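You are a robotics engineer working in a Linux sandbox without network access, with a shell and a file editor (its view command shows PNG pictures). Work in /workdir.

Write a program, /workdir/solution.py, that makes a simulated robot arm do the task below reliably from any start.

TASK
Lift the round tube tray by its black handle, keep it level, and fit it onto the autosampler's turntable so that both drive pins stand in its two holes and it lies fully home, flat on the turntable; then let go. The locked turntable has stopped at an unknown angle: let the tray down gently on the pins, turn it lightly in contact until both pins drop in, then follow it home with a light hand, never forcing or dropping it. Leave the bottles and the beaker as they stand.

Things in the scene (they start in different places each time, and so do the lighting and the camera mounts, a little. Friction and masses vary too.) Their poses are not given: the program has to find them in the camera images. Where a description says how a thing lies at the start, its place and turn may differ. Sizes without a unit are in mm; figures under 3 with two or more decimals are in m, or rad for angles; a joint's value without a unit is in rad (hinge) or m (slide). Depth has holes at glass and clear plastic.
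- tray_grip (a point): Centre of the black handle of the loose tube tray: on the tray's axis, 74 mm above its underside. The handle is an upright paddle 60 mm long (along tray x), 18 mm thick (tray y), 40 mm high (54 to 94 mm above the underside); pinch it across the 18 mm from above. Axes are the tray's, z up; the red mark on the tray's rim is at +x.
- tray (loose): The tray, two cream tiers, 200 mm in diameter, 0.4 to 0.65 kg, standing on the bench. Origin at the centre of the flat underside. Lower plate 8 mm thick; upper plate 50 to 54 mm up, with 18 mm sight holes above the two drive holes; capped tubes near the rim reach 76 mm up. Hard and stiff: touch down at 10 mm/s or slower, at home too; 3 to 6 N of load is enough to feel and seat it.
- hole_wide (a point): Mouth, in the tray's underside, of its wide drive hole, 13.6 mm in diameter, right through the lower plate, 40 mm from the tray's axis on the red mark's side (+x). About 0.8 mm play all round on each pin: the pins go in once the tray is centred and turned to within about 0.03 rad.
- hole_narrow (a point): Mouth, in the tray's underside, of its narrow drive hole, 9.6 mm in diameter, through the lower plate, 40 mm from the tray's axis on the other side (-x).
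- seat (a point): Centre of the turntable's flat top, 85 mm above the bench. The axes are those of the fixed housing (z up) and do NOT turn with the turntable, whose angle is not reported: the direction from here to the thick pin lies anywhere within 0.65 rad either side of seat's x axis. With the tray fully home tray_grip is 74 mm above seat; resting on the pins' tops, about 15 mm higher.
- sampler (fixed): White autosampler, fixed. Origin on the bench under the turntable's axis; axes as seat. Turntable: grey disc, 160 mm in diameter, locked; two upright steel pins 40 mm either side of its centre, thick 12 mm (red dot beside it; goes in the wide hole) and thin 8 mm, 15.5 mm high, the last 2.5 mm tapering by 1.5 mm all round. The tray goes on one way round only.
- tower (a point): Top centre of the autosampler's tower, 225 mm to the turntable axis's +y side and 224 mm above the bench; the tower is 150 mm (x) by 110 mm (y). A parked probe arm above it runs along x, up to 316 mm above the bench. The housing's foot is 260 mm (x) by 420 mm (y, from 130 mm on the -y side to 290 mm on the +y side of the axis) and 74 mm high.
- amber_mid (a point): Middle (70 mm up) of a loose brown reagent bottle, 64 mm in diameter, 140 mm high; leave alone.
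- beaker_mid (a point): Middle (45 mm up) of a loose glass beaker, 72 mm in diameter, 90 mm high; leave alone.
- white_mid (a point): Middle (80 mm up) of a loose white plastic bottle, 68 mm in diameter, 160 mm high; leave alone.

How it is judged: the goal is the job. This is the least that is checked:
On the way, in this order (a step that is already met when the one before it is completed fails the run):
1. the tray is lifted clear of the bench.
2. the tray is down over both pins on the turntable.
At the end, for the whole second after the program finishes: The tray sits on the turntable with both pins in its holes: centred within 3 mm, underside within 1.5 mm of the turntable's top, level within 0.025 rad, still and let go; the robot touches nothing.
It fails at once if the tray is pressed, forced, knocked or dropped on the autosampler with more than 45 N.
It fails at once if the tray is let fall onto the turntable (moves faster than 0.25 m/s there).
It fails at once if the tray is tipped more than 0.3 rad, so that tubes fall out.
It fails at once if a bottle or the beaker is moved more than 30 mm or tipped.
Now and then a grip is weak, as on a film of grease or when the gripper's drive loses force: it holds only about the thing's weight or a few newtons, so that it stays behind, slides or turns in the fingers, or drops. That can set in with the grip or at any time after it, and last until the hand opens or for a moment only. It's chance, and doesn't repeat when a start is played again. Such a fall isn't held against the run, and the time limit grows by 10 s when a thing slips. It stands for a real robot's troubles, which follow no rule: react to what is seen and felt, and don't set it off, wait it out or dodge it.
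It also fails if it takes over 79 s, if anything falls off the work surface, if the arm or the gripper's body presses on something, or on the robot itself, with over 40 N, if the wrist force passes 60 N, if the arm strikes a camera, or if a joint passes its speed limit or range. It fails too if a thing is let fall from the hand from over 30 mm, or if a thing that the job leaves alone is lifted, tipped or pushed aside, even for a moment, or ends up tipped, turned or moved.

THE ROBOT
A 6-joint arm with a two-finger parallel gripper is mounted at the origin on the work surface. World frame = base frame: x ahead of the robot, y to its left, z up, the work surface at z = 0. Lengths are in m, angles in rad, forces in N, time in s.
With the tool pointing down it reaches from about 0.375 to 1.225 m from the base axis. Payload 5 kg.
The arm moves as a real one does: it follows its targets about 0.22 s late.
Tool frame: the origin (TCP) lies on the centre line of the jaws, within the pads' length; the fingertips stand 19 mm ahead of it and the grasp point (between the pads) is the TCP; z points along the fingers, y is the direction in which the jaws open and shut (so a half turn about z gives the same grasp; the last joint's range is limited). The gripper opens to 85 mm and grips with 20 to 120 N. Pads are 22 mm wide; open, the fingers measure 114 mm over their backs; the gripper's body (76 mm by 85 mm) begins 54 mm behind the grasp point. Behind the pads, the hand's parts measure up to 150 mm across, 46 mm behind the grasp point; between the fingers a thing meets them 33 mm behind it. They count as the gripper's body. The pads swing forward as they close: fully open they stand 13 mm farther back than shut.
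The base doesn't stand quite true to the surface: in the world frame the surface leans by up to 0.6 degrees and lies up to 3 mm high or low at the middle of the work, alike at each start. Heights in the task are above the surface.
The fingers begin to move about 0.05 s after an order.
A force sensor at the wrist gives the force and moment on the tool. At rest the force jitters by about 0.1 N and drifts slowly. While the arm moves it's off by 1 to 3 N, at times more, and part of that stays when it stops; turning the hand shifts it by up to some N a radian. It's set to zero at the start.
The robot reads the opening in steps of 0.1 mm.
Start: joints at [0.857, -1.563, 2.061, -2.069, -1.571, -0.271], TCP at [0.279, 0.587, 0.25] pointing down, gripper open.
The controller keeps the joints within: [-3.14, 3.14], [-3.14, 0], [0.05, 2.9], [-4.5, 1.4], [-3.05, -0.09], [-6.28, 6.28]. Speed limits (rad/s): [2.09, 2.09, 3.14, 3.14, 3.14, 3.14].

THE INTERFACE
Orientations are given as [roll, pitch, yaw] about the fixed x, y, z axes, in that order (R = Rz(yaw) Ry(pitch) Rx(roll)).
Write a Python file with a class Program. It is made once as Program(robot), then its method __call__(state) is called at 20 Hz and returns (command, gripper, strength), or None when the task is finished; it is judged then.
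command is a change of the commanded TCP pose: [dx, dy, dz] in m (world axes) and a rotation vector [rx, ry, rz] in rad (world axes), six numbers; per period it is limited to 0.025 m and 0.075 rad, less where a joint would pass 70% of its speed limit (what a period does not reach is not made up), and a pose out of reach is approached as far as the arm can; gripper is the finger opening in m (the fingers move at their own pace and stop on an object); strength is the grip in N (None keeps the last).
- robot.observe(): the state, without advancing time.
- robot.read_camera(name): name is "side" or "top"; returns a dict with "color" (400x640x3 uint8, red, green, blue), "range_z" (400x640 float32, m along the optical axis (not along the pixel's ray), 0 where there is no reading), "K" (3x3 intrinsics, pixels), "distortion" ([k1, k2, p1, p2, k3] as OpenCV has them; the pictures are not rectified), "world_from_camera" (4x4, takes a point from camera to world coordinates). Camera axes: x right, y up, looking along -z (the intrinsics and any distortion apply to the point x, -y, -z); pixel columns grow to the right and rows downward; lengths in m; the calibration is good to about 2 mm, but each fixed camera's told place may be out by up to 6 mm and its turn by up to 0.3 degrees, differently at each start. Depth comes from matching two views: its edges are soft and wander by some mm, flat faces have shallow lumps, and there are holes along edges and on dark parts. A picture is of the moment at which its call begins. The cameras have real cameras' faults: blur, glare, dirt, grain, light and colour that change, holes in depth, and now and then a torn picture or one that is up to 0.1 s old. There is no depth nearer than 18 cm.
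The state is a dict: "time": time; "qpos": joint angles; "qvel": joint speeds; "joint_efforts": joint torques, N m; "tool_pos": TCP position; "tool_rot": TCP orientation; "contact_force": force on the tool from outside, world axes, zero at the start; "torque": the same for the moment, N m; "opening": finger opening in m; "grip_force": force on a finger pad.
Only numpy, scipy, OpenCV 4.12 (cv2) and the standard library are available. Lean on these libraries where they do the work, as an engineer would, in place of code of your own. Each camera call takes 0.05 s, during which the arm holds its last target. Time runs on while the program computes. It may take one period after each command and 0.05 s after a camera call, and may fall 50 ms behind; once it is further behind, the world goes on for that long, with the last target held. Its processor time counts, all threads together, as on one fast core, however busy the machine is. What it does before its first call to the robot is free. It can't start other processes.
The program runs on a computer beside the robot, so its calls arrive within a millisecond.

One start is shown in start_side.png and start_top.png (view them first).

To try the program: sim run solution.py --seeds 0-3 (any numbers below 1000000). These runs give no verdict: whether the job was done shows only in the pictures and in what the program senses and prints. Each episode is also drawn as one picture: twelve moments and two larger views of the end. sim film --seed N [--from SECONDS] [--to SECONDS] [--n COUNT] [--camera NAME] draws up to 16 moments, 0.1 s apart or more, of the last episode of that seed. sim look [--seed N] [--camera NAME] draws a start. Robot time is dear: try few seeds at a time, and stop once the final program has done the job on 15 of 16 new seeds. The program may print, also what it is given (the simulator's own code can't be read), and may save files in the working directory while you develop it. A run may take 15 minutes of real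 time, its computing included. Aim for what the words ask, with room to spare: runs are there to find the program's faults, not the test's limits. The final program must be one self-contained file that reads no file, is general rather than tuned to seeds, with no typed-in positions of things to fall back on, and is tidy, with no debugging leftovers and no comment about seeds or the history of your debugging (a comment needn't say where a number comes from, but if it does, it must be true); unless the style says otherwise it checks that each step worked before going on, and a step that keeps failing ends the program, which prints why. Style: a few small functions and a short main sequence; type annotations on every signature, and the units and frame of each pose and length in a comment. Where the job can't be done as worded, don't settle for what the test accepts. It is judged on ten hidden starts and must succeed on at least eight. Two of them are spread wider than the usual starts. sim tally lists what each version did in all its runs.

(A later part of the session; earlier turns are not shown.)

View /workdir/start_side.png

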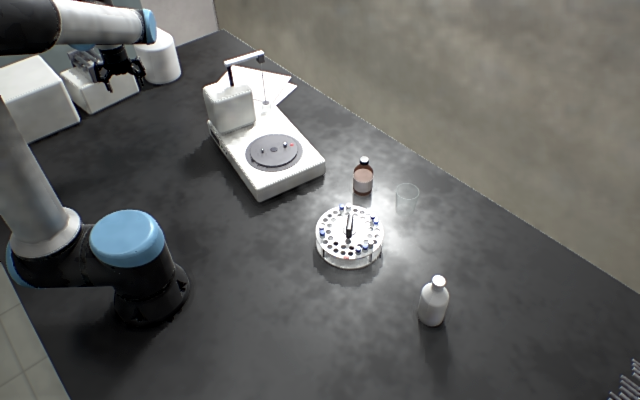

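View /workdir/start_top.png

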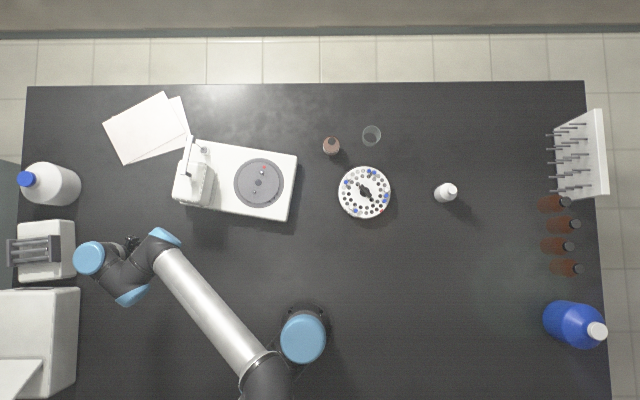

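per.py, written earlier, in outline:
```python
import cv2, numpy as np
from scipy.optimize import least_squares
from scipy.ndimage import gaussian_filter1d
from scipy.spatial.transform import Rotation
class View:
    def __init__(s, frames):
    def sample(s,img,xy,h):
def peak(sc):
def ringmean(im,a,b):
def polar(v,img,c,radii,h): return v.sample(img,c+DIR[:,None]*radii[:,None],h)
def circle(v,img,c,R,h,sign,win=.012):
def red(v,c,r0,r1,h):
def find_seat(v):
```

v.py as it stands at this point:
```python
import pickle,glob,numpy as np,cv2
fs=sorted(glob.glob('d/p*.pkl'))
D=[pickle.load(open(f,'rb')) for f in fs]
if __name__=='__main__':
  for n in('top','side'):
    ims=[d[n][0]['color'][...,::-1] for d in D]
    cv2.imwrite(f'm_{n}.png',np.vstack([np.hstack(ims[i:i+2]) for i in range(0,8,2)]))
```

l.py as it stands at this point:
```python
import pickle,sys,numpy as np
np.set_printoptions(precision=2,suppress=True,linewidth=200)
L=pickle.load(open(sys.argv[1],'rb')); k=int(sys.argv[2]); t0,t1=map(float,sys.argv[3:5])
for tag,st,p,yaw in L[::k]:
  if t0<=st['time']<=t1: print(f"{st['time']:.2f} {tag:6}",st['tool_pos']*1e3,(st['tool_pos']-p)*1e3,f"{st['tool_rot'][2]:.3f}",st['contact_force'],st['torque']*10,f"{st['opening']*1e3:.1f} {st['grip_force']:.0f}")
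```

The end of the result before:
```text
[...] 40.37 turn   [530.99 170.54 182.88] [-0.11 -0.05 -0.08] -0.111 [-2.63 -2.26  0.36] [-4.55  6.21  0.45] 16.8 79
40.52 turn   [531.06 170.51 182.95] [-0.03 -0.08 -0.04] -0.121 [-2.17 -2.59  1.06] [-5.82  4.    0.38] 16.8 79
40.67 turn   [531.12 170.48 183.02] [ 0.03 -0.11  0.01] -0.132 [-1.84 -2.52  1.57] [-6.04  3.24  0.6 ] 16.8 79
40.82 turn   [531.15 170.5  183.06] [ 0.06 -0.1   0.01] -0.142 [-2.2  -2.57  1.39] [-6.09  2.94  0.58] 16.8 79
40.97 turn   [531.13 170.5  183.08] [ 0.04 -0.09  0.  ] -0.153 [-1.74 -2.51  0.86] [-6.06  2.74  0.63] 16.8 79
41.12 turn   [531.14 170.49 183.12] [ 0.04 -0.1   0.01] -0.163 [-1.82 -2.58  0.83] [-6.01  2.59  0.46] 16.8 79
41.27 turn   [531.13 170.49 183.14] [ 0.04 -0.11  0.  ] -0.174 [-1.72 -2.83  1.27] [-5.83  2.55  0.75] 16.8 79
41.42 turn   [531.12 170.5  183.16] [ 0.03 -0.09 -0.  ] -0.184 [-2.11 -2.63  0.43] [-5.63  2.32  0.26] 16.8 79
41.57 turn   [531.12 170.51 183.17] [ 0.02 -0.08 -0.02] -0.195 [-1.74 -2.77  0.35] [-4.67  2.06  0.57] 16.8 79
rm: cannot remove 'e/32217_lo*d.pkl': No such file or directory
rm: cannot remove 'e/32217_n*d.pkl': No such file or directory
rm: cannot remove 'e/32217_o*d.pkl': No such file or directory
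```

```bash
cd /workdir; cat > v5.py <<'E'
from per import *; import pickle,sys
tags='start gripped lifted turned near over touch'.split(); cols=[]
for t in tags:
    o=pickle.load(open(f'e/4650_{t}.pkl','rb')); p=o['st']['tool_pos']; col=[]
    if t=='start': p=np.array([.632,-.28,.081])
    for n in('top','side'):
        v=View(o[n]); a=np.linspace(.135,-.135,270); g=np.dstack(np.meshgrid(p[0]+a,p[1]+a,indexing='ij'))
        h=p[2]-.028
        col.append(v.sample(v.color,g,h).astype('u1')[...,::-1])
        H=v.sample(v.height,g,h)-h; c=cv2.applyColorMap(np.clip(np.nan_to_num(H)/.12*255+128,0,255).astype('u1'),cv2.COLORMAP_TURBO); c[np.isnan(H)]=0; col.append(c)
    cols.append(np.vstack(col))
cv2.imwrite('z.png',np.hstack(cols))
E
python3 v5.py
```

View /workdir/z.png

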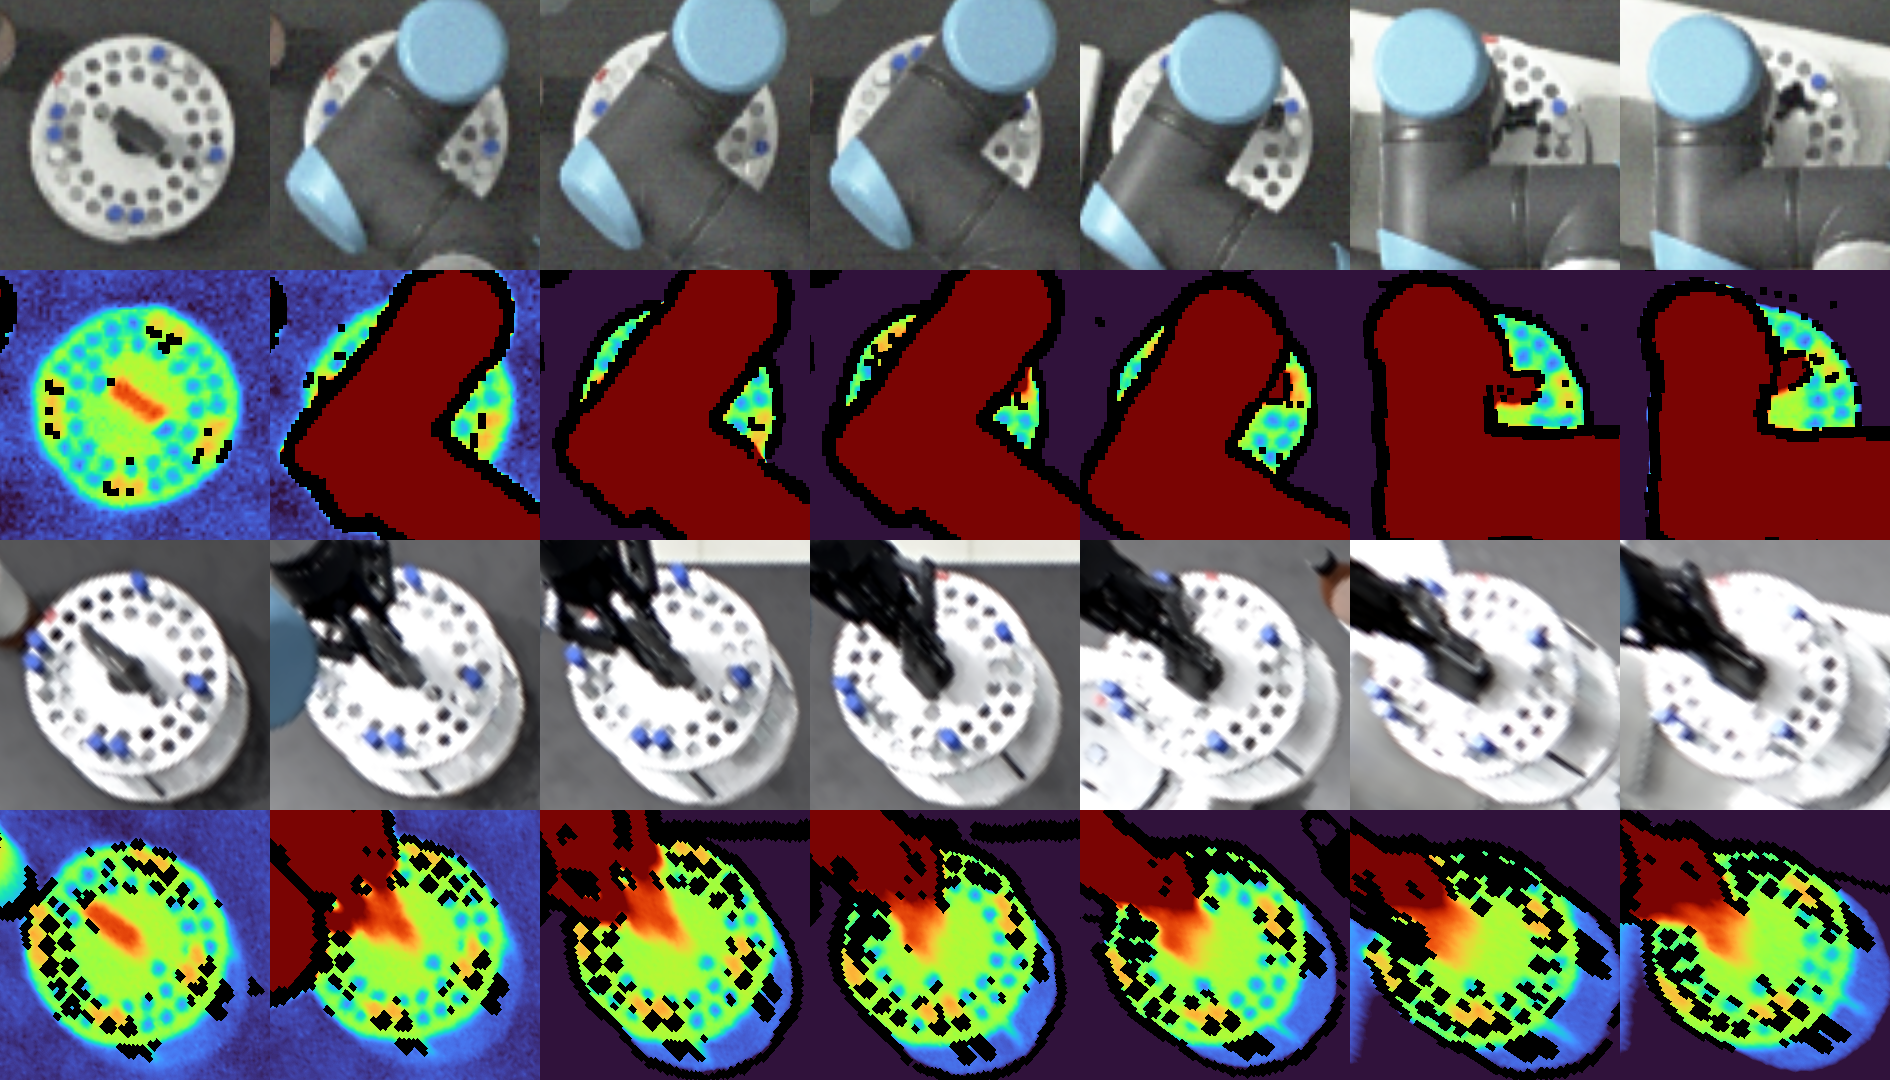

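```bash
cd /workdir; cat > solution.py <<'E'
"""Fit the tube tray onto the autosampler's turntable.

Units: m, rad, N, s. Positions and yaws are in the world frame. A "height" is
measured up from the bench, which leans a little in that frame; a "z" is a world
coordinate. Motions are generators that yield one command per control period.
"""
from collections.abc import Generator, Iterator
from dataclasses import dataclass
from typing import Any

import cv2
import numpy as np
from scipy.ndimage import gaussian_filter1d
from scipy.optimize import least_squares
from scipy.spatial.transform import Rotation

Array = np.ndarray
Command = tuple[Array, float, float]  # pose change (m, rad, world), opening (m), grip (N)
Motion = Generator[Command, None, Any]

DT = 0.05  # s, control period
ATTEMPTS = 5

# Tray: m, from its axis or up from its underside.
TRAY_RADIUS, PLATE_TOP, HANDLE_TOP = 0.100, 0.054, 0.094
GRIP_HEIGHT = 0.080  # TCP; keeps the fingertips clear of the upper plate
MAX_SLIDE = 0.030  # how far the tray can sink in the fingers and still hang there

# Sampler: m, from its axis or up from the bench.
RING_RADIUS, RING_HEIGHT = 0.097, 0.075  # grey ring on the housing, round the turntable
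SEAT_HEIGHT, PIN_LENGTH = 0.085, 0.0155
CLEAR_OF_HOUSING = 0.29  # a held tray this far from the axis is seen against the bench

TRAVEL_Z = 0.37  # m, world, empty hand's TCP: above the probe arm
CARRY_HEIGHT = 0.195  # m, tray's underside: above the bottles even if it slides
OPEN, GRIP = 0.085, 80.0  # m, N
LOAD = 4.0  # N, between the tray and the sampler
LEAD_ANGLE = 0.15  # rad, the tray lands on the pins this far short of the holes

CELL = 0.004  # m, pitch of the search grid; BENCH_GRID holds its world xy
BENCH_GRID = np.dstack(np.meshgrid(np.arange(0.15, 1.1, CELL), np.arange(-0.8, 0.8, CELL), indexing="ij"))
STAMP = np.hypot(*np.mgrid[-31:32, -31:32]) * CELL  # m, radius of each cell of a template


class Fault(Exception):
    """A step did not work."""


@dataclass
class Place:
    """Where a round thing is, as the top camera sees it."""

    xy: Array  # m, world, its axis
    height: float  # m, tray's underside or turntable's top
    yaw: float  # rad, world, from the axis to the red mark


def wrap(angle: float, period: float = 2 * np.pi) -> float:
    """The equivalent angle (rad) nearest to zero."""
    return (angle + period / 2) % period - period / 2


# ---------------------------------------------------------------- seeing


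def fit_plane(points: Array) -> Array:
    """Robust (a, b, c) of z = a x + b y + c through points (N x 3, m)."""
    basis = np.c_[points[:, :2], np.ones(len(points))]
    start = [0.0, 0.0, np.median(points[:, 2])]
    return least_squares(lambda w: basis @ w - points[:, 2], start, loss="cauchy", f_scale=0.002).x


class View:
    """Five pictures of one camera merged, with heights above the bench as it sees the bench."""

    def __init__(self, robot: Any, name: str) -> None:
        frames = [robot.read_camera(name) for _ in range(5)]
        self.K, self.distortion = frames[0]["K"], np.asarray(frames[0]["distortion"], float)
        self.pose = frames[0]["world_from_camera"] @ np.diag([1.0, -1, -1, 1])  # OpenCV's camera axes
        self.color = np.sort([f["color"] for f in frames], axis=0)[1:-1].mean(axis=0, dtype="f4")
        depth = np.median([f["range_z"] for f in frames], axis=0)
        depth[depth == 0] = np.nan
        pixels = np.indices(depth.shape, float)[::-1].reshape(2, -1).T
        rays = cv2.undistortPoints(pixels[:, None].copy(), self.K, self.distortion)[:, 0]
        points = np.c_[rays, np.ones(len(rays))] * depth.reshape(-1, 1) @ self.pose[:3, :3].T + self.pose[:3, 3]
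        x, y, z = points.T
        self.bench = fit_plane(points[(abs(z) < 0.03) & (x > 0.15) & (np.hypot(x, y) < 1.0)][::17])
        self.points = np.c_[x, y, z - points[:, :2] @ self.bench[:2] - self.bench[2]]  # m: world xy, height
        self.heights = self.points[:, 2].reshape(depth.shape).astype("f4")

    def sample(self, image: Array, xy: Array, height: float) -> Array:
        """The image's values at a grid of world xy (rows x columns x 2, m) lying at `height` (m)."""
        world = np.dstack([xy, xy @ self.bench[:2] + self.bench[2] + height])
        camera = (world - self.pose[:3, 3]) @ self.pose[:3, :3]
        pixels = cv2.projectPoints(camera.reshape(-1, 3), np.zeros(3), np.zeros(3), self.K, self.distortion)[0]
        return cv2.remap(image, pixels.reshape(xy.shape).astype("f4"), None, cv2.INTER_LINEAR)


def fit_rim(view: View, guess: Array, radius: float, height: float, sign: int) -> Array:
    """World xy (m) of a disc near `guess`, lighter (sign 1) or darker (-1) than its surround.

    A matched filter on the rim, so the disc may be partly hidden. `radius`, `height`: m.
    """
    pitch, half, reach = 0.0005, 224, 48  # m; the template's half width and the search range in cells
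    offsets = np.dstack(np.mgrid[-half - reach:half + reach + 1, -half - reach:half + reach + 1]) * pitch
    patch = view.sample(view.color.mean(axis=2), guess + offsets, height)
    distance = np.hypot(*np.mgrid[-half:half + 1, -half:half + 1]) * pitch
    scores = []
    for apparent in radius + np.arange(-0.002, 0.0041, 0.0005):  # bright parts bloom
        across = (distance - apparent) / 0.0015
        edge = -sign * across * np.exp(-across**2 / 2) / np.maximum(distance, pitch)
        scores.append(cv2.matchTemplate(patch, edge.astype("f4"), cv2.TM_CCORR))
    _, row, column = np.unravel_index(np.argmax(scores), np.shape(scores))
    return guess + (np.array([row, column]) - reach) * pitch


def red_mark(view: View, centre: Array, radius: float, height: float) -> float:
    """World yaw (rad) of the red mark lying `radius` (m) from `centre` (world xy, m) at `height` (m)."""
    angles = np.linspace(-np.pi, np.pi, 1440, endpoint=False)
    radii = radius + np.linspace(-0.006, 0.006, 13)
    ring = view.sample(view.color, centre + np.c_[np.cos(angles), np.sin(angles)][:, None] * radii[:, None], height)
    redness = (ring[..., 0] - ring[..., 1]).mean(axis=1)
    redness = gaussian_filter1d(redness - np.median(redness), 0.005 / radius / (angles[1] - angles[0]), mode="wrap")
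    if redness.max() < 5:
        raise Fault("no red mark to be seen")
    return float(angles[redness.argmax()])


def find_seat(top: View) -> Place:
    """The turntable: a grey disc on a white, flat top of the right height."""
    def ring_mean(image: Array, inner: float, outer: float) -> Array:
        ring = ((STAMP >= inner) & (STAMP < outer)).astype("f4")
        return cv2.filter2D(image, -1, ring / ring.sum())

    grey = top.sample(top.color.mean(axis=2), BENCH_GRID, RING_HEIGHT)
    flat = (abs(top.sample(top.heights, BENCH_GRID, RING_HEIGHT) - RING_HEIGHT) < 0.022).astype("f4")
    score = (1 - ring_mean(grey, 0.07, 0.095) / (ring_mean(grey, 0.1, 0.12) + 1)) * (ring_mean(flat, 0, 0.12) > 0.8)
    if score.max() < 0.03:
        raise Fault("the turntable is not to be seen")
    xy = fit_rim(top, BENCH_GRID.reshape(-1, 2)[score.argmax()], RING_RADIUS, RING_HEIGHT, -1)
    return Place(xy, SEAT_HEIGHT, red_mark(top, xy, 0.064, SEAT_HEIGHT))


def measure_plate(view: View, xy: Array, guess: float) -> tuple[float, float]:
    """Underside height (m) and tilt (rad) of the tray at `xy` (world, m), near height `guess` (m)."""
    points = view.points - [*xy, PLATE_TOP]
    points = points[(np.hypot(points[:, 0], points[:, 1]) < 0.06) & (abs(points[:, 2] - guess) < 0.035)]
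    if len(points) < 100:
        raise Fault("the tray is not where it should be")
    plane = fit_plane(points)
    return float(plane[2]), float(np.hypot(*plane[:2]))


def find_tray(top: View, side: View) -> Place:
    """The tray, on the bench or on the sampler: a raised disc with a handle in the middle."""
    relief = np.nan_to_num(top.sample(top.heights, BENCH_GRID, 0.1), nan=PLATE_TOP).clip(-0.02, 0.25)
    shape = np.select([STAMP < 0.012, STAMP < 0.03, STAMP < TRAY_RADIUS], [HANDLE_TOP, 0.065, PLATE_TOP])
    score = cv2.matchTemplate(np.pad(relief, len(STAMP) // 2, "edge"), shape.astype("f4"), cv2.TM_CCOEFF_NORMED)
    if score.max() < 0.6:
        raise Fault("the tray is not to be seen")
    xy = BENCH_GRID.reshape(-1, 2)[score.argmax()]
    rough = np.median(relief[np.linalg.norm(BENCH_GRID - xy, axis=2) < 0.05]) - PLATE_TOP
    eye = top.pose[:3, 3]
    xy = xy + (xy - eye[:2]) * (0.1 - rough - PLATE_TOP) / (eye[2] - 0.1)  # parallax
    height = 0.0 if rough < 0.02 else measure_plate(side, xy, rough)[0]
    if height == 0.0:
        xy = fit_rim(top, xy, TRAY_RADIUS, PLATE_TOP, 1)
    return Place(xy, height, red_mark(top, xy, 0.095, height + PLATE_TOP))
E
cat > t1.py <<'E'
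from solution import *; import pickle,time
from v import D
np.set_printoptions(precision=4,suppress=True,linewidth=200)
class Fake:
    def __init__(s,o): s.o={k:iter(o[k]) for k in('top','side')}
    def read_camera(s,n): return next(s.o[n])
def views(o): f=Fake(o); return View(f,'top'),View(f,'side')
if __name__=='__main__':
  for d in D:
    t=time.process_time(); top,side=views(d); s=find_seat(top); tr=find_tray(top,side)
    print(s,tr,np.array(measure_plate(side,tr.xy,0)),np.array(measure_plate(top,tr.xy,0)),round(time.process_time()-t,2))
  for t in 'gripped lifted turned near over touch'.split():
    o=pickle.load(open(f'e/4650_{t}.pkl','rb')); p=o['st']['tool_pos']; top,side=views(o); b=(top.bench+side.bench)/2
    h=p[2]-.082-b@[*p[:2],1]
    print(t,(fit_rim(top,p[:2],.1,h+.054,1)-p[:2])*1e3,np.array(measure_plate(side,p[:2],h))-[h,0])
E
python3 t1.py
```

```text
Place(xy=array([0.562 , 0.1685]), height=0.085, yaw=0.1745329251994332) Place(xy=array([ 0.5195, -0.0937]), height=0.0, yaw=-2.997602990300261) [0.0003 0.0203] [-0.0018  0.0338] 1.57
Place(xy=array([0.531 , 0.1705]), height=0.085, yaw=-0.06981317007977328) Place(xy=array([ 0.6282, -0.2768]), height=0.0, yaw=0.8813912722571366) [-0.0003  0.0255] [-0.0014  0.0779] 1.29
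Place(xy=array([0.507, 0.157]), height=0.085, yaw=-0.4756022211684545) Place(xy=array([ 0.5035, -0.2447]), height=0.0, yaw=2.0943951023931957) [0.0003 0.0102] [-0.0031  0.0139] 1.5
Place(xy=array([0.5405, 0.247 ]), height=0.085, yaw=-0.017453292519943098) Place(xy=array([ 0.5285, -0.1599]), height=0.0, yaw=-1.2566370614359172) [-0.0009  0.0795] [-0.0018  0.0133] 1.32
Place(xy=array([0.5455, 0.169 ]), height=0.085, yaw=0.5803219762881144) Place(xy=array([ 0.5152, -0.3025]), height=0.0, yaw=2.4303709834021037) [0.0003 0.0259] [-0.0004  0.0155] 1.33
Place(xy=array([0.581 , 0.1905]), height=0.085, yaw=-0.08726646259971638) Place(xy=array([ 0.4679, -0.1877]), height=0.0, yaw=-2.796890126320913) [-0.0009  0.0289] [-0.0001  0.0695] 1.52
Place(xy=array([0.5715, 0.22  ]), height=0.085, yaw=-0.6937683776677459) Place(xy=array([ 0.5611, -0.3048]), height=0.0, yaw=1.7147859900844287) [-0.0006  0.0071] [-0.0013  0.0284] 1.3
Place(xy=array([0.5555, 0.228 ]), height=0.085, yaw=-0.38833575856873814) Place(xy=array([ 0.5322, -0.2008]), height=0.0, yaw=1.43116998663535) [0.0009 0.0601] [-0.0008  0.0116] 1.3
gripped [ 2.5 -2. ] [0.0022 0.0295]
lifted [ 2. -2.] [0.0026 0.0146]
turned [-1.  4.] [0.003  0.0095]
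near [0. 3.] [0.0027 0.0241]
over [ 2. -4.] [0.0057 0.0652]
touch [13.   3.5] [0.0035 0.071 ]
```

```bash
cd /workdir; python3 - <<'E'
s=open('solution.py').read()
a=s.index('class View:'); b=s.index('def red_mark')
s=s[:a]+'''class View:
    """Five pictures of one camera, merged and rectified, with heights above the bench as it sees it."""

    def __init__(self, robot: Any, name: str) -> None:
        frames = [robot.read_camera(name) for _ in range(5)]
        self.K, distortion = frames[0]["K"], np.asarray(frames[0]["distortion"], float)
        self.pose = frames[0]["world_from_camera"] @ np.diag([1.0, -1, -1, 1])  # OpenCV's camera axes
        color = np.sort([f["color"] for f in frames], axis=0)[1:-1].mean(axis=0, dtype="f4")
        depth = np.median([f["range_z"] for f in frames], axis=0)
        self.color = cv2.undistort(color, self.K, distortion)
        depth = cv2.undistort(np.where(depth > 0, depth, np.nan), self.K, distortion)
        rows, columns = np.indices(depth.shape)
        scaled = np.dstack([columns * depth, rows * depth, depth]).reshape(-1, 3)
        points = scaled @ (self.pose[:3, :3] @ np.linalg.inv(self.K)).T + self.pose[:3, 3]
        x, y, z = points.T
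        self.bench = fit_plane(points[(abs(z) < 0.03) & (x > 0.15) & (np.hypot(x, y) < 1.0)][::17])
        self.points = np.c_[x, y, z - points[:, :2] @ self.bench[:2] - self.bench[2]]  # m: world xy, height
        self.heights = self.points[:, 2].reshape(depth.shape).astype("f4")

    def sample(self, image: Array, xy: Array, height: float) -> Array:
        """The image's values at a grid of world xy (rows x columns x 2, m) lying at `height` (m)."""
        world = np.dstack([xy, xy @ self.bench[:2] + self.bench[2] + height])
        pixels = (world - self.pose[:3, 3]) @ (self.pose[:3, :3] @ self.K.T)
        return cv2.remap(image, (pixels[..., :2] / pixels[..., 2:]).astype("f4"), None, cv2.INTER_LINEAR)


def fit_rim(view: View, guess: Array, radius: float, height: float, thickness: float, sign: int) -> Array:
    """World xy (m) of an upright drum near `guess`, lighter (sign 1) or darker (-1) than its surround.

    A matched filter on its outline, which may be partly hidden. `height` is its top's; all in m.
    """
    pitch, half, reach = 0.0005, 232, 48  # m; the template's half width and the search range, in cells
    offsets = np.dstack(np.mgrid[-half - reach:half + reach + 1, -half - reach:half + reach + 1]) * pitch
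    patch = view.sample(view.color.mean(axis=2), guess + offsets, height)
    offsets = offsets[reach:-reach, reach:-reach]
    eye = view.pose[:3, 3]
    at_foot = offsets + (guess + offsets - eye[:2]) * thickness / (eye[2] - height)
    distance = np.minimum(np.linalg.norm(offsets, axis=2), np.linalg.norm(at_foot, axis=2)).astype("f4")
    scores = []
    for bloom in np.arange(-0.001, 0.0031, 0.0005, dtype="f4"):  # light parts look bigger
        across = (distance - radius - sign * bloom) / 0.0015
        edge = -sign * across * np.exp(-across**2 / 2)
        scores.append(cv2.matchTemplate(patch, edge / np.maximum(distance, pitch), cv2.TM_CCORR))
    _, row, column = np.unravel_index(np.argmax(scores), np.shape(scores))
    return guess + (np.array([row, column]) - reach) * pitch


'''+s[b:]
s=s.replace("RING_HEIGHT, -1)","RING_HEIGHT, 0.0, -1)").replace("PLATE_TOP, 1)","PLATE_TOP, PLATE_TOP, 1)").replace("< 0.06) &","< 0.09) &").replace("0.097, 0.075","0.098, 0.075")
s+='''

# ---------------------------------------------------------------- moving


class Arm:
    """The commanded pose of a hand that points straight down at the bench, and what it feels."""

    def __init__(self, robot: Any) -> None:
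        self.robot = robot
        self.state = robot.observe()
        self.bench = np.zeros(3)  # world z (m) of the bench = bench @ (x, y, 1)
        self.opening = OPEN  # m
        self.holding = False
        self.zero = np.zeros(4)  # N, N, N, N m
        self.resync()

    def resync(self) -> None:
        """Take the hand's pose at rest as the commanded one."""
        self.pos = np.array(self.state["tool_pos"])  # m, world, TCP
        self.rot = Rotation.from_euler("xyz", self.state["tool_rot"])
        self.yaw = float(self.state["tool_rot"][2])  # rad, world

    def above(self, xy: Array, height: float) -> Array:
        """The world point (m) at `height` (m) above the bench at `xy` (world, m)."""
        return np.r_[xy, self.bench @ [*xy, 1] + height]

    def wrench(self) -> Array:
        """World force (N) and moment about z (N m) on the tool since the last tare."""
        return np.r_[self.state["contact_force"], self.state["torque"][2]] - self.zero

    def step(self, shift: Any = (0, 0, 0), turn: float = 0.0) -> Motion:
        """One period: shift (m, world) and turn (rad) the hand, and watch the grip."""
        self.pos, self.yaw = self.pos + shift, self.yaw + turn
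        lean = Rotation.from_rotvec([self.bench[1], -self.bench[0], 0])
        previous, self.rot = self.rot, lean * Rotation.from_euler("xyz", [np.pi, 0, self.yaw])
        yield np.r_[shift, (self.rot * previous.inv()).as_rotvec()], self.opening, GRIP
        if self.holding and self.state["opening"] < 0.012:
            self.holding = False
            raise Fault("the tray slipped out of the fingers")

    def wait(self, seconds: float) -> Motion:
        for _ in range(round(seconds / DT)):
            yield from self.step()

    def tare(self) -> Motion:
        """Come to rest and take what is felt as zero."""
        yield from self.wait(0.3)
        readings = []
        for _ in range(6):
            yield from self.step()
            readings.append(self.wrench())
        self.zero = self.zero + np.mean(readings, axis=0)

    def move(self, goal: Array, yaw: float | None = None, speed: float = 0.3) -> Motion:
        """Move smoothly round the base to `goal` (m, world) and `yaw` (rad), at most at `speed` (m/s)."""
        def polar(p: Array, heading: float) -> Array:
            return np.array([np.hypot(p[0], p[1]), np.arctan2(p[1], p[0]), p[2], heading])

        start, end = polar(self.pos, self.yaw), polar(goal, self.yaw if yaw is None else yaw)
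        radial, swing, rise, turn = abs(end - start)
        length = np.linalg.norm([radial, swing * max(start[0], end[0]), rise])
        seconds = max(np.pi / 2 * length / speed, np.pi / 2 * turn / 1.3, 2 * np.sqrt(length), DT)
        for phase in np.linspace(0, np.pi, int(seconds / DT) + 2)[1:]:
            radius, azimuth, z, heading = start + (end - start) * (1 - np.cos(phase)) / 2
            target = np.array([radius * np.cos(azimuth), radius * np.sin(azimuth), z])
            yield from self.step(target - self.pos, heading - self.yaw)

    def arrive(self) -> Motion:
        """Let the hand catch up with its target, and check that it does."""
        yield from self.wait(0.5)
        if np.linalg.norm(self.state["tool_pos"] - self.pos) > 0.004:
            self.resync()
            raise Fault("the hand did not get to its target")

    def touch_down(self, stages: list[tuple[float, float]]) -> Motion:
        """Sink through `stages` of (world z in m, speed in m/s) until something is felt; True if so."""
        yield from self.tare()
        offset = self.state["tool_pos"][2] - self.pos[2]
        for z, speed in stages:
            while self.pos[2] > z:
                yield from self.step([0, 0, -speed * DT])
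                if self.wrench()[2] > 2.0:  # take back the lead of the target over the hand
                    yield from self.step([0, 0, self.state["tool_pos"][2] - offset - self.pos[2]])
                    return True
        return False

    def comply(self, sink: float, slack: float, shift: Any = (0, 0), turn: float = 0.0) -> Motion:
        """One period of bearing down with LOAD while giving way to side forces above `slack` (N).

        `sink` (m/s) is the speed when nothing bears the tray; `shift` (m, world xy) and `turn` (rad) are added.
        """
        wrench = self.wrench()
        side, load, twist = wrench[:2], wrench[2], wrench[3]
        give = 0.00025 * side * max(0.0, 1 - slack / max(np.linalg.norm(side), 1e-6))  # m/s
        spin = 0.08 * (twist - np.clip(twist, -0.06 * slack, 0.06 * slack))  # rad/s
        rise = np.interp(load, [0.7, 1.5, LOAD, LOAD + 20], [-sink, -0.0005, 0, 0.003])  # m/s
        yield from self.step(np.r_[give * DT + shift, rise * DT], spin * DT + turn)


# ---------------------------------------------------------------- the job


def look(arm: Arm, lookout: Array) -> Motion:
    """Take the empty hand out of sight, over `lookout` (world xy, m); returns the top and side views."""
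    arm.opening = OPEN
    yield from arm.move(np.r_[arm.pos[:2], TRAVEL_Z], speed=0.5)
    yield from arm.move(np.r_[lookout, TRAVEL_Z], speed=0.55)
    yield from arm.wait(0.3)
    return View(arm.robot, "top"), View(arm.robot, "side")


def grasp(arm: Arm, tray: Place) -> Motion:
    """Pinch the handle from above; returns the hand's yaw less the tray's (rad)."""
    azimuth = np.arctan2(tray.xy[1], tray.xy[0])
    yaw = azimuth + wrap(tray.yaw - azimuth, np.pi)
    grip = arm.above(tray.xy, tray.height + GRIP_HEIGHT)
    yield from arm.move(np.r_[tray.xy, TRAVEL_Z], yaw, speed=0.55)
    yield from arm.move(grip + [0, 0, 0.03], speed=0.4)
    yield from arm.arrive()
    yield from arm.move(grip, speed=0.06)
    yield from arm.tare()
    across = np.array([-np.sin(yaw), np.cos(yaw), 0])
    arm.opening = 0.06
    for _ in range(round(4 / DT)):  # close slowly, and follow the handle if the tray will not slide
        push = arm.wrench()[:3] @ across
        excess = push - np.clip(push, -5, 5)
        arm.opening -= 0.0015 if excess == 0 else 0.0
        yield from arm.step(across * np.clip(excess * 0.001, -0.01, 0.01) * DT)
        if arm.opening < 0.012:
            break
    arm.opening = 0.0
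    yield from arm.wait(0.3)
    if not 0.014 < arm.state["opening"] < 0.021:
        raise Fault("the fingers did not close on the handle")
    arm.holding = True
    return yaw - tray.yaw


def lift(arm: Arm) -> Motion:
    """Raise the tray off what it stands on, check that its weight hangs on the hand, and go on up."""
    yield from arm.move(arm.pos + [0, 0, 0.008], speed=0.02)
    yield from arm.wait(0.3)
    if arm.wrench()[2] > -3.0:
        raise Fault("the tray stays behind")
    yield from arm.move(arm.above(arm.pos[:2], CARRY_HEIGHT + GRIP_HEIGHT))


def sight_held_tray(arm: Arm) -> Motion:
    """Check that the tray hangs as it was gripped; returns its axis as seen, less the TCP (world xy, m)."""
    yield from arm.arrive()
    height, tilt = measure_plate(View(arm.robot, "side"), arm.pos[:2], CARRY_HEIGHT)
    if abs(height - CARRY_HEIGHT) > 0.008 or tilt > 0.1:
        raise Fault("the tray has shifted in the fingers")
    return fit_rim(View(arm.robot, "top"), arm.pos[:2], TRAY_RADIUS, CARRY_HEIGHT + PLATE_TOP, PLATE_TOP, 1) - arm.pos[:2]


def land_on_pins(arm: Arm, xy: Array) -> Motion:
    """Carry the TCP over `xy` (world, m) and let the tray down on the pins' tops."""
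    pins = arm.above(xy, SEAT_HEIGHT + PIN_LENGTH + GRIP_HEIGHT)[2]
    yield from arm.move(arm.above(xy, CARRY_HEIGHT + GRIP_HEIGHT))
    yield from arm.move(np.r_[xy, pins + MAX_SLIDE + 0.003])
    yield from arm.wait(0.2)
    if not (yield from arm.touch_down([(pins + 0.005, 0.008), (pins - 0.007, 0.002)])):
        raise Fault("no pins under the tray")
    if arm.pos[2] > pins + 0.006:
        raise Fault("the tray touched too soon: it has shifted in the fingers")


def search_path() -> Iterator[tuple[Array, float]]:
    """Steps of (world xy in m, turn in rad): a turn through the holes' angle and back, then a spiral."""
    turn = 0.06 * DT
    yield from [(np.zeros(2), turn)] * round((LEAD_ANGLE + 0.03) / turn)
    yield from [(np.zeros(2), -turn)] * round(0.03 / turn)
    pitch, stride = 0.0025, 0.004 * DT  # m
    radius = np.sqrt(np.arange(0, np.pi * 0.007**2 / pitch, stride) * pitch / np.pi)
    angle = 2 * np.pi * radius / pitch
    for shift in np.diff(radius[:, None] * np.c_[np.cos(angle), np.sin(angle)], axis=0):
        yield shift, 0.0


def find_holes(arm: Arm, pins: float) -> Motion:
    """Turn the tray lightly on the pins until it sinks below `pins` (m, world z of the TCP on their tops)."""
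    path, deadline = search_path(), arm.state["time"] + 25
    while arm.pos[2] > pins - 0.003:
        move = next(path, None) if arm.wrench()[2] > 2.0 else (np.zeros(2), 0.0)
        if move is None or arm.state["time"] > deadline:
            raise Fault("the pins did not find the holes")
        yield from arm.comply(0.0015, 1.5, *move)


def follow_home(arm: Arm, pins: float) -> Motion:
    """Follow the tray down the pins until the turntable bears it, a pin's length below `pins` (m, world z)."""
    deadline, borne = arm.state["time"] + 10, 0
    while borne < 8:
        to_go = arm.pos[2] - (pins - PIN_LENGTH)
        if to_go < -0.004 or arm.state["time"] > deadline:
            raise Fault("the tray did not come home")
        yield from arm.comply(0.005 if to_go > 0.0025 else 0.001, 0.5)
        borne = borne + 1 if to_go < 0.002 and arm.wrench()[2] > 0.75 * LOAD else 0


def release(arm: Arm) -> Motion:
    """Ease the grip so that the tray settles, then open."""
    arm.holding = False
    start = arm.state["opening"]
    for arm.opening in np.r_[np.linspace(start - 0.001, start + 0.003, 12), np.linspace(start + 0.004, OPEN, 8)]:
        yield from arm.step()
    yield from arm.wait(0.2)


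def put_back(arm: Arm, xy: Array) -> Motion:
    """Set a tray that may hang low in the fingers down on the bench at `xy` (world, m)."""
    bench = arm.above(xy, GRIP_HEIGHT)[2]
    if np.linalg.norm(arm.pos[:2] - xy) > 0.02:
        yield from arm.move(arm.above(arm.pos[:2], CARRY_HEIGHT + GRIP_HEIGHT))
        yield from arm.move(arm.above(xy, CARRY_HEIGHT + GRIP_HEIGHT))
    yield from arm.move(np.r_[xy, min(arm.pos[2], bench + MAX_SLIDE + 0.003)])
    yield from arm.touch_down([(bench - 0.005, 0.008)])


def is_home(tray: Place, seat: Place) -> bool:
    return (np.linalg.norm(tray.xy - seat.xy) < 0.008 and abs(tray.height - seat.height) < 0.005
            and abs(wrap(tray.yaw - seat.yaw)) < 0.15)


def fit_tray(arm: Arm, tray: Place, seat: Place, viewpoint: Array) -> Motion:
    """One try, from the grasp to the tray lying home; it is sighted over `viewpoint` (world xy, m)."""
    yield from grasp(arm, tray)
    yield from lift(arm)
    yaw = arm.yaw + wrap(seat.yaw - LEAD_ANGLE - tray.yaw)
    yield from arm.move(arm.above(viewpoint, CARRY_HEIGHT + GRIP_HEIGHT), yaw)
    offset = yield from sight_held_tray(arm)
    yield from land_on_pins(arm, seat.xy - offset)
    pins = arm.pos[2]
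    yield from find_holes(arm, pins)
    yield from follow_home(arm, pins)


def main(arm: Arm) -> Motion:
    lookout = arm.pos[:2]
    top, side = yield from look(arm, lookout)
    arm.bench = (top.bench + side.bench) / 2
    seat, tray = find_seat(top), find_tray(top, side)
    free_spot = tray.xy
    viewpoint = seat.xy + CLEAR_OF_HOUSING * (tray.xy - seat.xy) / np.linalg.norm(tray.xy - seat.xy)
    for _ in range(ATTEMPTS):
        try:
            yield from fit_tray(arm, tray, seat, viewpoint)
        except Fault as fault:
            print(f"{arm.state['time']:.1f} s: {fault}")
            if arm.holding:
                try:
                    yield from put_back(arm, free_spot)
                except Fault as fault:
                    print(f"{arm.state['time']:.1f} s: {fault}")
        yield from release(arm)
        tray = find_tray(*(yield from look(arm, lookout)))
        if is_home(tray, seat):
            print("The tray is home.")
            return
    raise Fault(f"the tray is not home after {ATTEMPTS} tries")


class Program:
    def __init__(self, robot: Any) -> None:
        self.arm = Arm(robot)
        self.job = main(self.arm)

    def __call__(self, state: dict[str, Any]) -> Command | None:
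        self.arm.state = state
        try:
            return next(self.job, None)
        except Fault as fault:
            print(f"Giving up: {fault}")
            return None
'''
open('solution.py','w').write(s)
E
sed -i 's/h+.054,1)/h+.054,.054,1)/' t1.py; python3 t1.py
cat > devtail.py <<'E'

import pickle as _pk, time as _tm
_P=Program; _V=View; _ID=None
class _Rec:
    def __init__(s,r): s.r=r; s.f=[]
    def read_camera(s,n): f=s.r.read_camera(n); s.f.append(f); return f
_n=[0]
class View(_V):
    def __init__(s,robot,name):
        r=_Rec(robot); super().__init__(r,name); _n[0]+=1
        _pk.dump((r.f,robot.observe()),open(f'/workdir/e/{_ID}_v{_n[0]:02}{name}.pkl','wb'))
def _spy(n):
    f=globals()[n]
    def g(*a,**k):
        r=f(*a,**k); print('  ',n,r); return r
    globals()[n]=g
for _f in('find_seat','find_tray','measure_plate'): _spy(_f)
np.set_printoptions(precision=4,suppress=True)
class Program(_P):
    def __init__(s,r):
        global _ID
        super().__init__(r); s.log=[]; _ID=_tm.time_ns()//1000%10**7; print('id',_ID); s.last=None
        s.fh=open(f'/workdir/e/{_ID}_log.pkl','wb')
    def __call__(s,st):
        c=super().__call__(st); g=s.job; names=[]
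        while g is not None and getattr(g,'gi_frame',None): names.append(g.gi_code.co_name); g=g.gi_yieldfrom
        names=[n for n in names if n not in('main','fit_tray','step','wait','move','comply','tare','arrive','touch_down')]
        tag=names[-1] if names else ''
        if tag!=s.last: print(f"   {st['time']:.1f} {tag}",st['tool_pos'],round(s.arm.yaw,3)); s.last=tag
        _pk.dump((tag,st,s.arm.pos.copy(),s.arm.yaw,s.arm.wrench()),s.fh); s.fh.flush()
        return c
E
cat > l.py <<'E'
import pickle,sys,numpy as np
np.set_printoptions(precision=1,suppress=True,linewidth=200)
def load(i):
    f=open(f'e/{i}_log.pkl','rb'); L=[]
    try:
        while 1: L.append(pickle.load(f))
    except EOFError: return L
if __name__=='__main__':
  L=load(sys.argv[1]); k=int(sys.argv[2]); t0,t1=map(float,sys.argv[3:5])
  for tag,st,p,yaw,w in L[::k]:
    if t0<=st['time']<=t1: print(f"{st['time']:.2f} {tag[:6]}",st['tool_pos']*1e3,f"{(st['tool_pos']-p)[2]*1e3:.2f} {yaw:.3f}",w[:3],f"{w[3]:.2f}",st['torque'][:2]*10,f"{st['opening']*1e3:.1f} {st['grip_force']:.0f}")
E
cat solution.py devtail.py > dev.py; sim run dev.py --seeds 0-2
```

```text
Place(xy=array([0.562 , 0.1685]), height=0.085, yaw=0.1745329251994332) Place(xy=array([ 0.5205, -0.0942]), height=0.0, yaw=-3.0063296365602326) [-0.001   0.0424] [-0.0046  0.0619] 1.06
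Place(xy=array([0.531 , 0.1705]), height=0.085, yaw=-0.06981317007977328) Place(xy=array([ 0.6312, -0.2793]), height=0.0, yaw=0.9206611804270093) [-0.0012  0.0094] [-0.0054  0.0438] 1.01
Place(xy=array([0.507, 0.157]), height=0.085, yaw=-0.4756022211684545) Place(xy=array([ 0.505 , -0.2457]), height=0.0, yaw=2.103121748653167) [-0.001   0.0192] [-0.0067  0.0696] 1.08
Place(xy=array([0.5405, 0.247 ]), height=0.085, yaw=-0.017453292519943098) Place(xy=array([ 0.5305, -0.1609]), height=0.0, yaw=-1.2697270308258746) [-0.0017  0.025 ] [-0.0048  0.0605] 1.02
Place(xy=array([0.5455, 0.169 ]), height=0.085, yaw=0.5803219762881144) Place(xy=array([ 0.5167, -0.3045]), height=0.0, yaw=2.426007660272118) [-0.0011  0.0058] [-0.0055  0.0736] 0.93
Place(xy=array([0.581 , 0.1905]), height=0.085, yaw=-0.08726646259971638) Place(xy=array([ 0.4689, -0.1887]), height=0.0, yaw=-2.8099800957108707) [-0.0017  0.028 ] [-0.0042  0.0254] 1.0
Place(xy=array([0.5715, 0.22  ]), height=0.085, yaw=-0.6894050545377599) Place(xy=array([ 0.5637, -0.3073]), height=0.0, yaw=1.7409659288643438) [-0.0022  0.0225] [-0.0045  0.072 ] 1.04
Place(xy=array([0.5555, 0.228 ]), height=0.085, yaw=-0.38833575856873814) Place(xy=array([ 0.5337, -0.2018]), height=0.0, yaw=1.448623279155294) [-0.0001  0.0326] [-0.0037  0.0712] 0.99
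gripped [ 4.5 -3.5] [0.0013 0.0217]
lifted [ 3.5 -3. ] [0.0022 0.0177]
turned [1. 3.] [0.002  0.0103]
near [0.5 3. ] [0.0018 0.0089]
over [-0.5  6. ] [0.0056 0.0783]
touch [14.5  5.5] [0.003  0.0633]
seed 0: ran (41.28 s, 0.43 s of it while the program computed)
  peaks (forces smoothed over 0.04 s; joint_speed as a share of its limit): {'wrist_N': 6.92, 'joint_speed': 0.41}
  printed:
    id 6437891
       0.0 look [0.2785 0.5873 0.2503] 1.128
       find_seat Place(xy=array([0.562 , 0.1685]), height=0.085, yaw=0.1745329251994332)
       find_tray Place(xy=array([ 0.5205, -0.0941]), height=0.0, yaw=-3.0063296365602326)
       1.1 grasp [0.2786 0.5874 0.3693] 1.127
       9.3 lift [ 0.5207 -0.0943  0.079 ] 0.135
       11.2  [ 0.5211 -0.0945  0.2491] 0.137
       14.9 sight_held_tray [ 0.5165 -0.1175  0.2731] 3.166
       measure_plate (0.19279431831169477, 0.0101065638887633)
       15.4 land_on_pins [ 0.5165 -0.1178  0.2732] 3.166
       25.0 find_holes [0.5523 0.1655 0.1814] 3.169
       30.0 follow_home [0.5523 0.1651 0.1787] 3.271
       35.4 release [0.5523 0.1646 0.1661] 3.279
       36.6 look [0.5524 0.1646 0.1662] 3.279
       measure_plate (0.08333590999026984, 0.00234422732309509)
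       find_tray Place(xy=array([0.5597, 0.1705]), height=0.08333590999026984, yaw=0.12217304763960302)
    The tray is home.
       39.5  [0.2809 0.5851 0.37  ] 3.279
seed 1: ran (40.63 s, 0.38 s of it while the program computed)
  peaks (forces smoothed over 0.04 s; joint_speed as a share of its limit): {'wrist_N': 5.99, 'joint_speed': 0.39}
  printed:
    id 6264336
       0.0 look [0.2785 0.5873 0.2503] 1.128
       find_seat Place(xy=array([0.5405, 0.247 ]), height=0.085, yaw=-0.017453292519943098)
       find_tray Place(xy=array([ 0.5304, -0.1609]), height=0.0, yaw=-1.2653637076958888)
       1.1 grasp [0.2786 0.5874 0.3694] 1.126
       9.6 lift [ 0.5306 -0.161   0.0772] -1.265
       11.6  [ 0.531  -0.1612  0.2473] -1.262
       12.9 sight_held_tray [ 0.5337 -0.0515  0.2724] -0.167
       measure_plate (0.19385536412764623, 0.017476196294598168)
       13.4 land_on_pins [ 0.5331 -0.0429  0.2725] -0.167
       23.3 find_holes [0.5318 0.236  0.1799] -0.164
       29.8 follow_home [0.5304 0.2348 0.1771] -0.02
       35.0 release [0.5307 0.2344 0.1644] -0.022
       36.2 look [0.5309 0.2345 0.1646] -0.022
       measure_plate (0.08403061935317757, 0.04285020572884701)
       find_tray Place(xy=array([0.5359, 0.2451]), height=0.08403061935317757, yaw=0.0)
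    The tray is home.
       38.8  [0.2803 0.5861 0.37  ] -0.022
seed 2: ran (50.31 s, 0.56 s of it while the program computed)
  peaks (forces smoothed over 0.04 s; joint_speed as a share of its limit): {'wrist_N': 6.59, 'joint_speed': 0.45}
  printed:
    id 6369867
       0.0 look [0.2785 0.5873 0.2503] 1.128
       find_seat Place(xy=array([0.531 , 0.1705]), height=0.085, yaw=-0.06544984694978728)
       find_tray Place(xy=array([ 0.6311, -0.2793]), height=0.0, yaw=0.9250245035569948)
       1.1 grasp [0.2786 0.5874 0.3693] 1.128
    6.5 s: the hand did not get to its target
       6.5 release [ 0.6255 -0.2649  0.1119] 0.925
       7.7 look [ 0.6255 -0.265   0.1117] 0.925
       find_tray Place(xy=array([ 0.6311, -0.2793]), height=0.0, yaw=0.9162978572970228)
       12.1 grasp [0.2847 0.5736 0.3698] 0.925
       20.6 lift [ 0.6309 -0.2783  0.0815] 0.916
       22.5  [ 0.6312 -0.2785  0.2518] 0.913
       23.9 sight_held_tray [ 0.5973 -0.1221  0.2767] -0.215
       measure_plate (0.19254366334035072, 0.016516433819616386)
       24.4 land_on_pins [ 0.5934 -0.1114  0.2767] -0.215
       33.5 find_holes [0.5324 0.1656 0.1851] -0.212
       39.6 follow_home [0.532  0.167  0.1823] -0.073
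       44.5 release [0.5317 0.1674 0.1697] -0.076
       45.7 look [0.5319 0.1674 0.1699] -0.076
       measure_plate (0.08552915082243345, 0.05207072429796294)
       find_tray Place(xy=array([0.5323, 0.1673]), height=0.08552915082243345, yaw=-0.04363323129985819)
    The tray is home.
       48.5  [0.2797 0.5872 0.3698] -0.076
seed 0 drawn, picture: /workdir/pics/film_14_0.png
seed 1 drawn, picture: /workdir/pics/film_14_1.png
seed 2 drawn, picture: /workdir/pics/film_14_2.png
3 run
```

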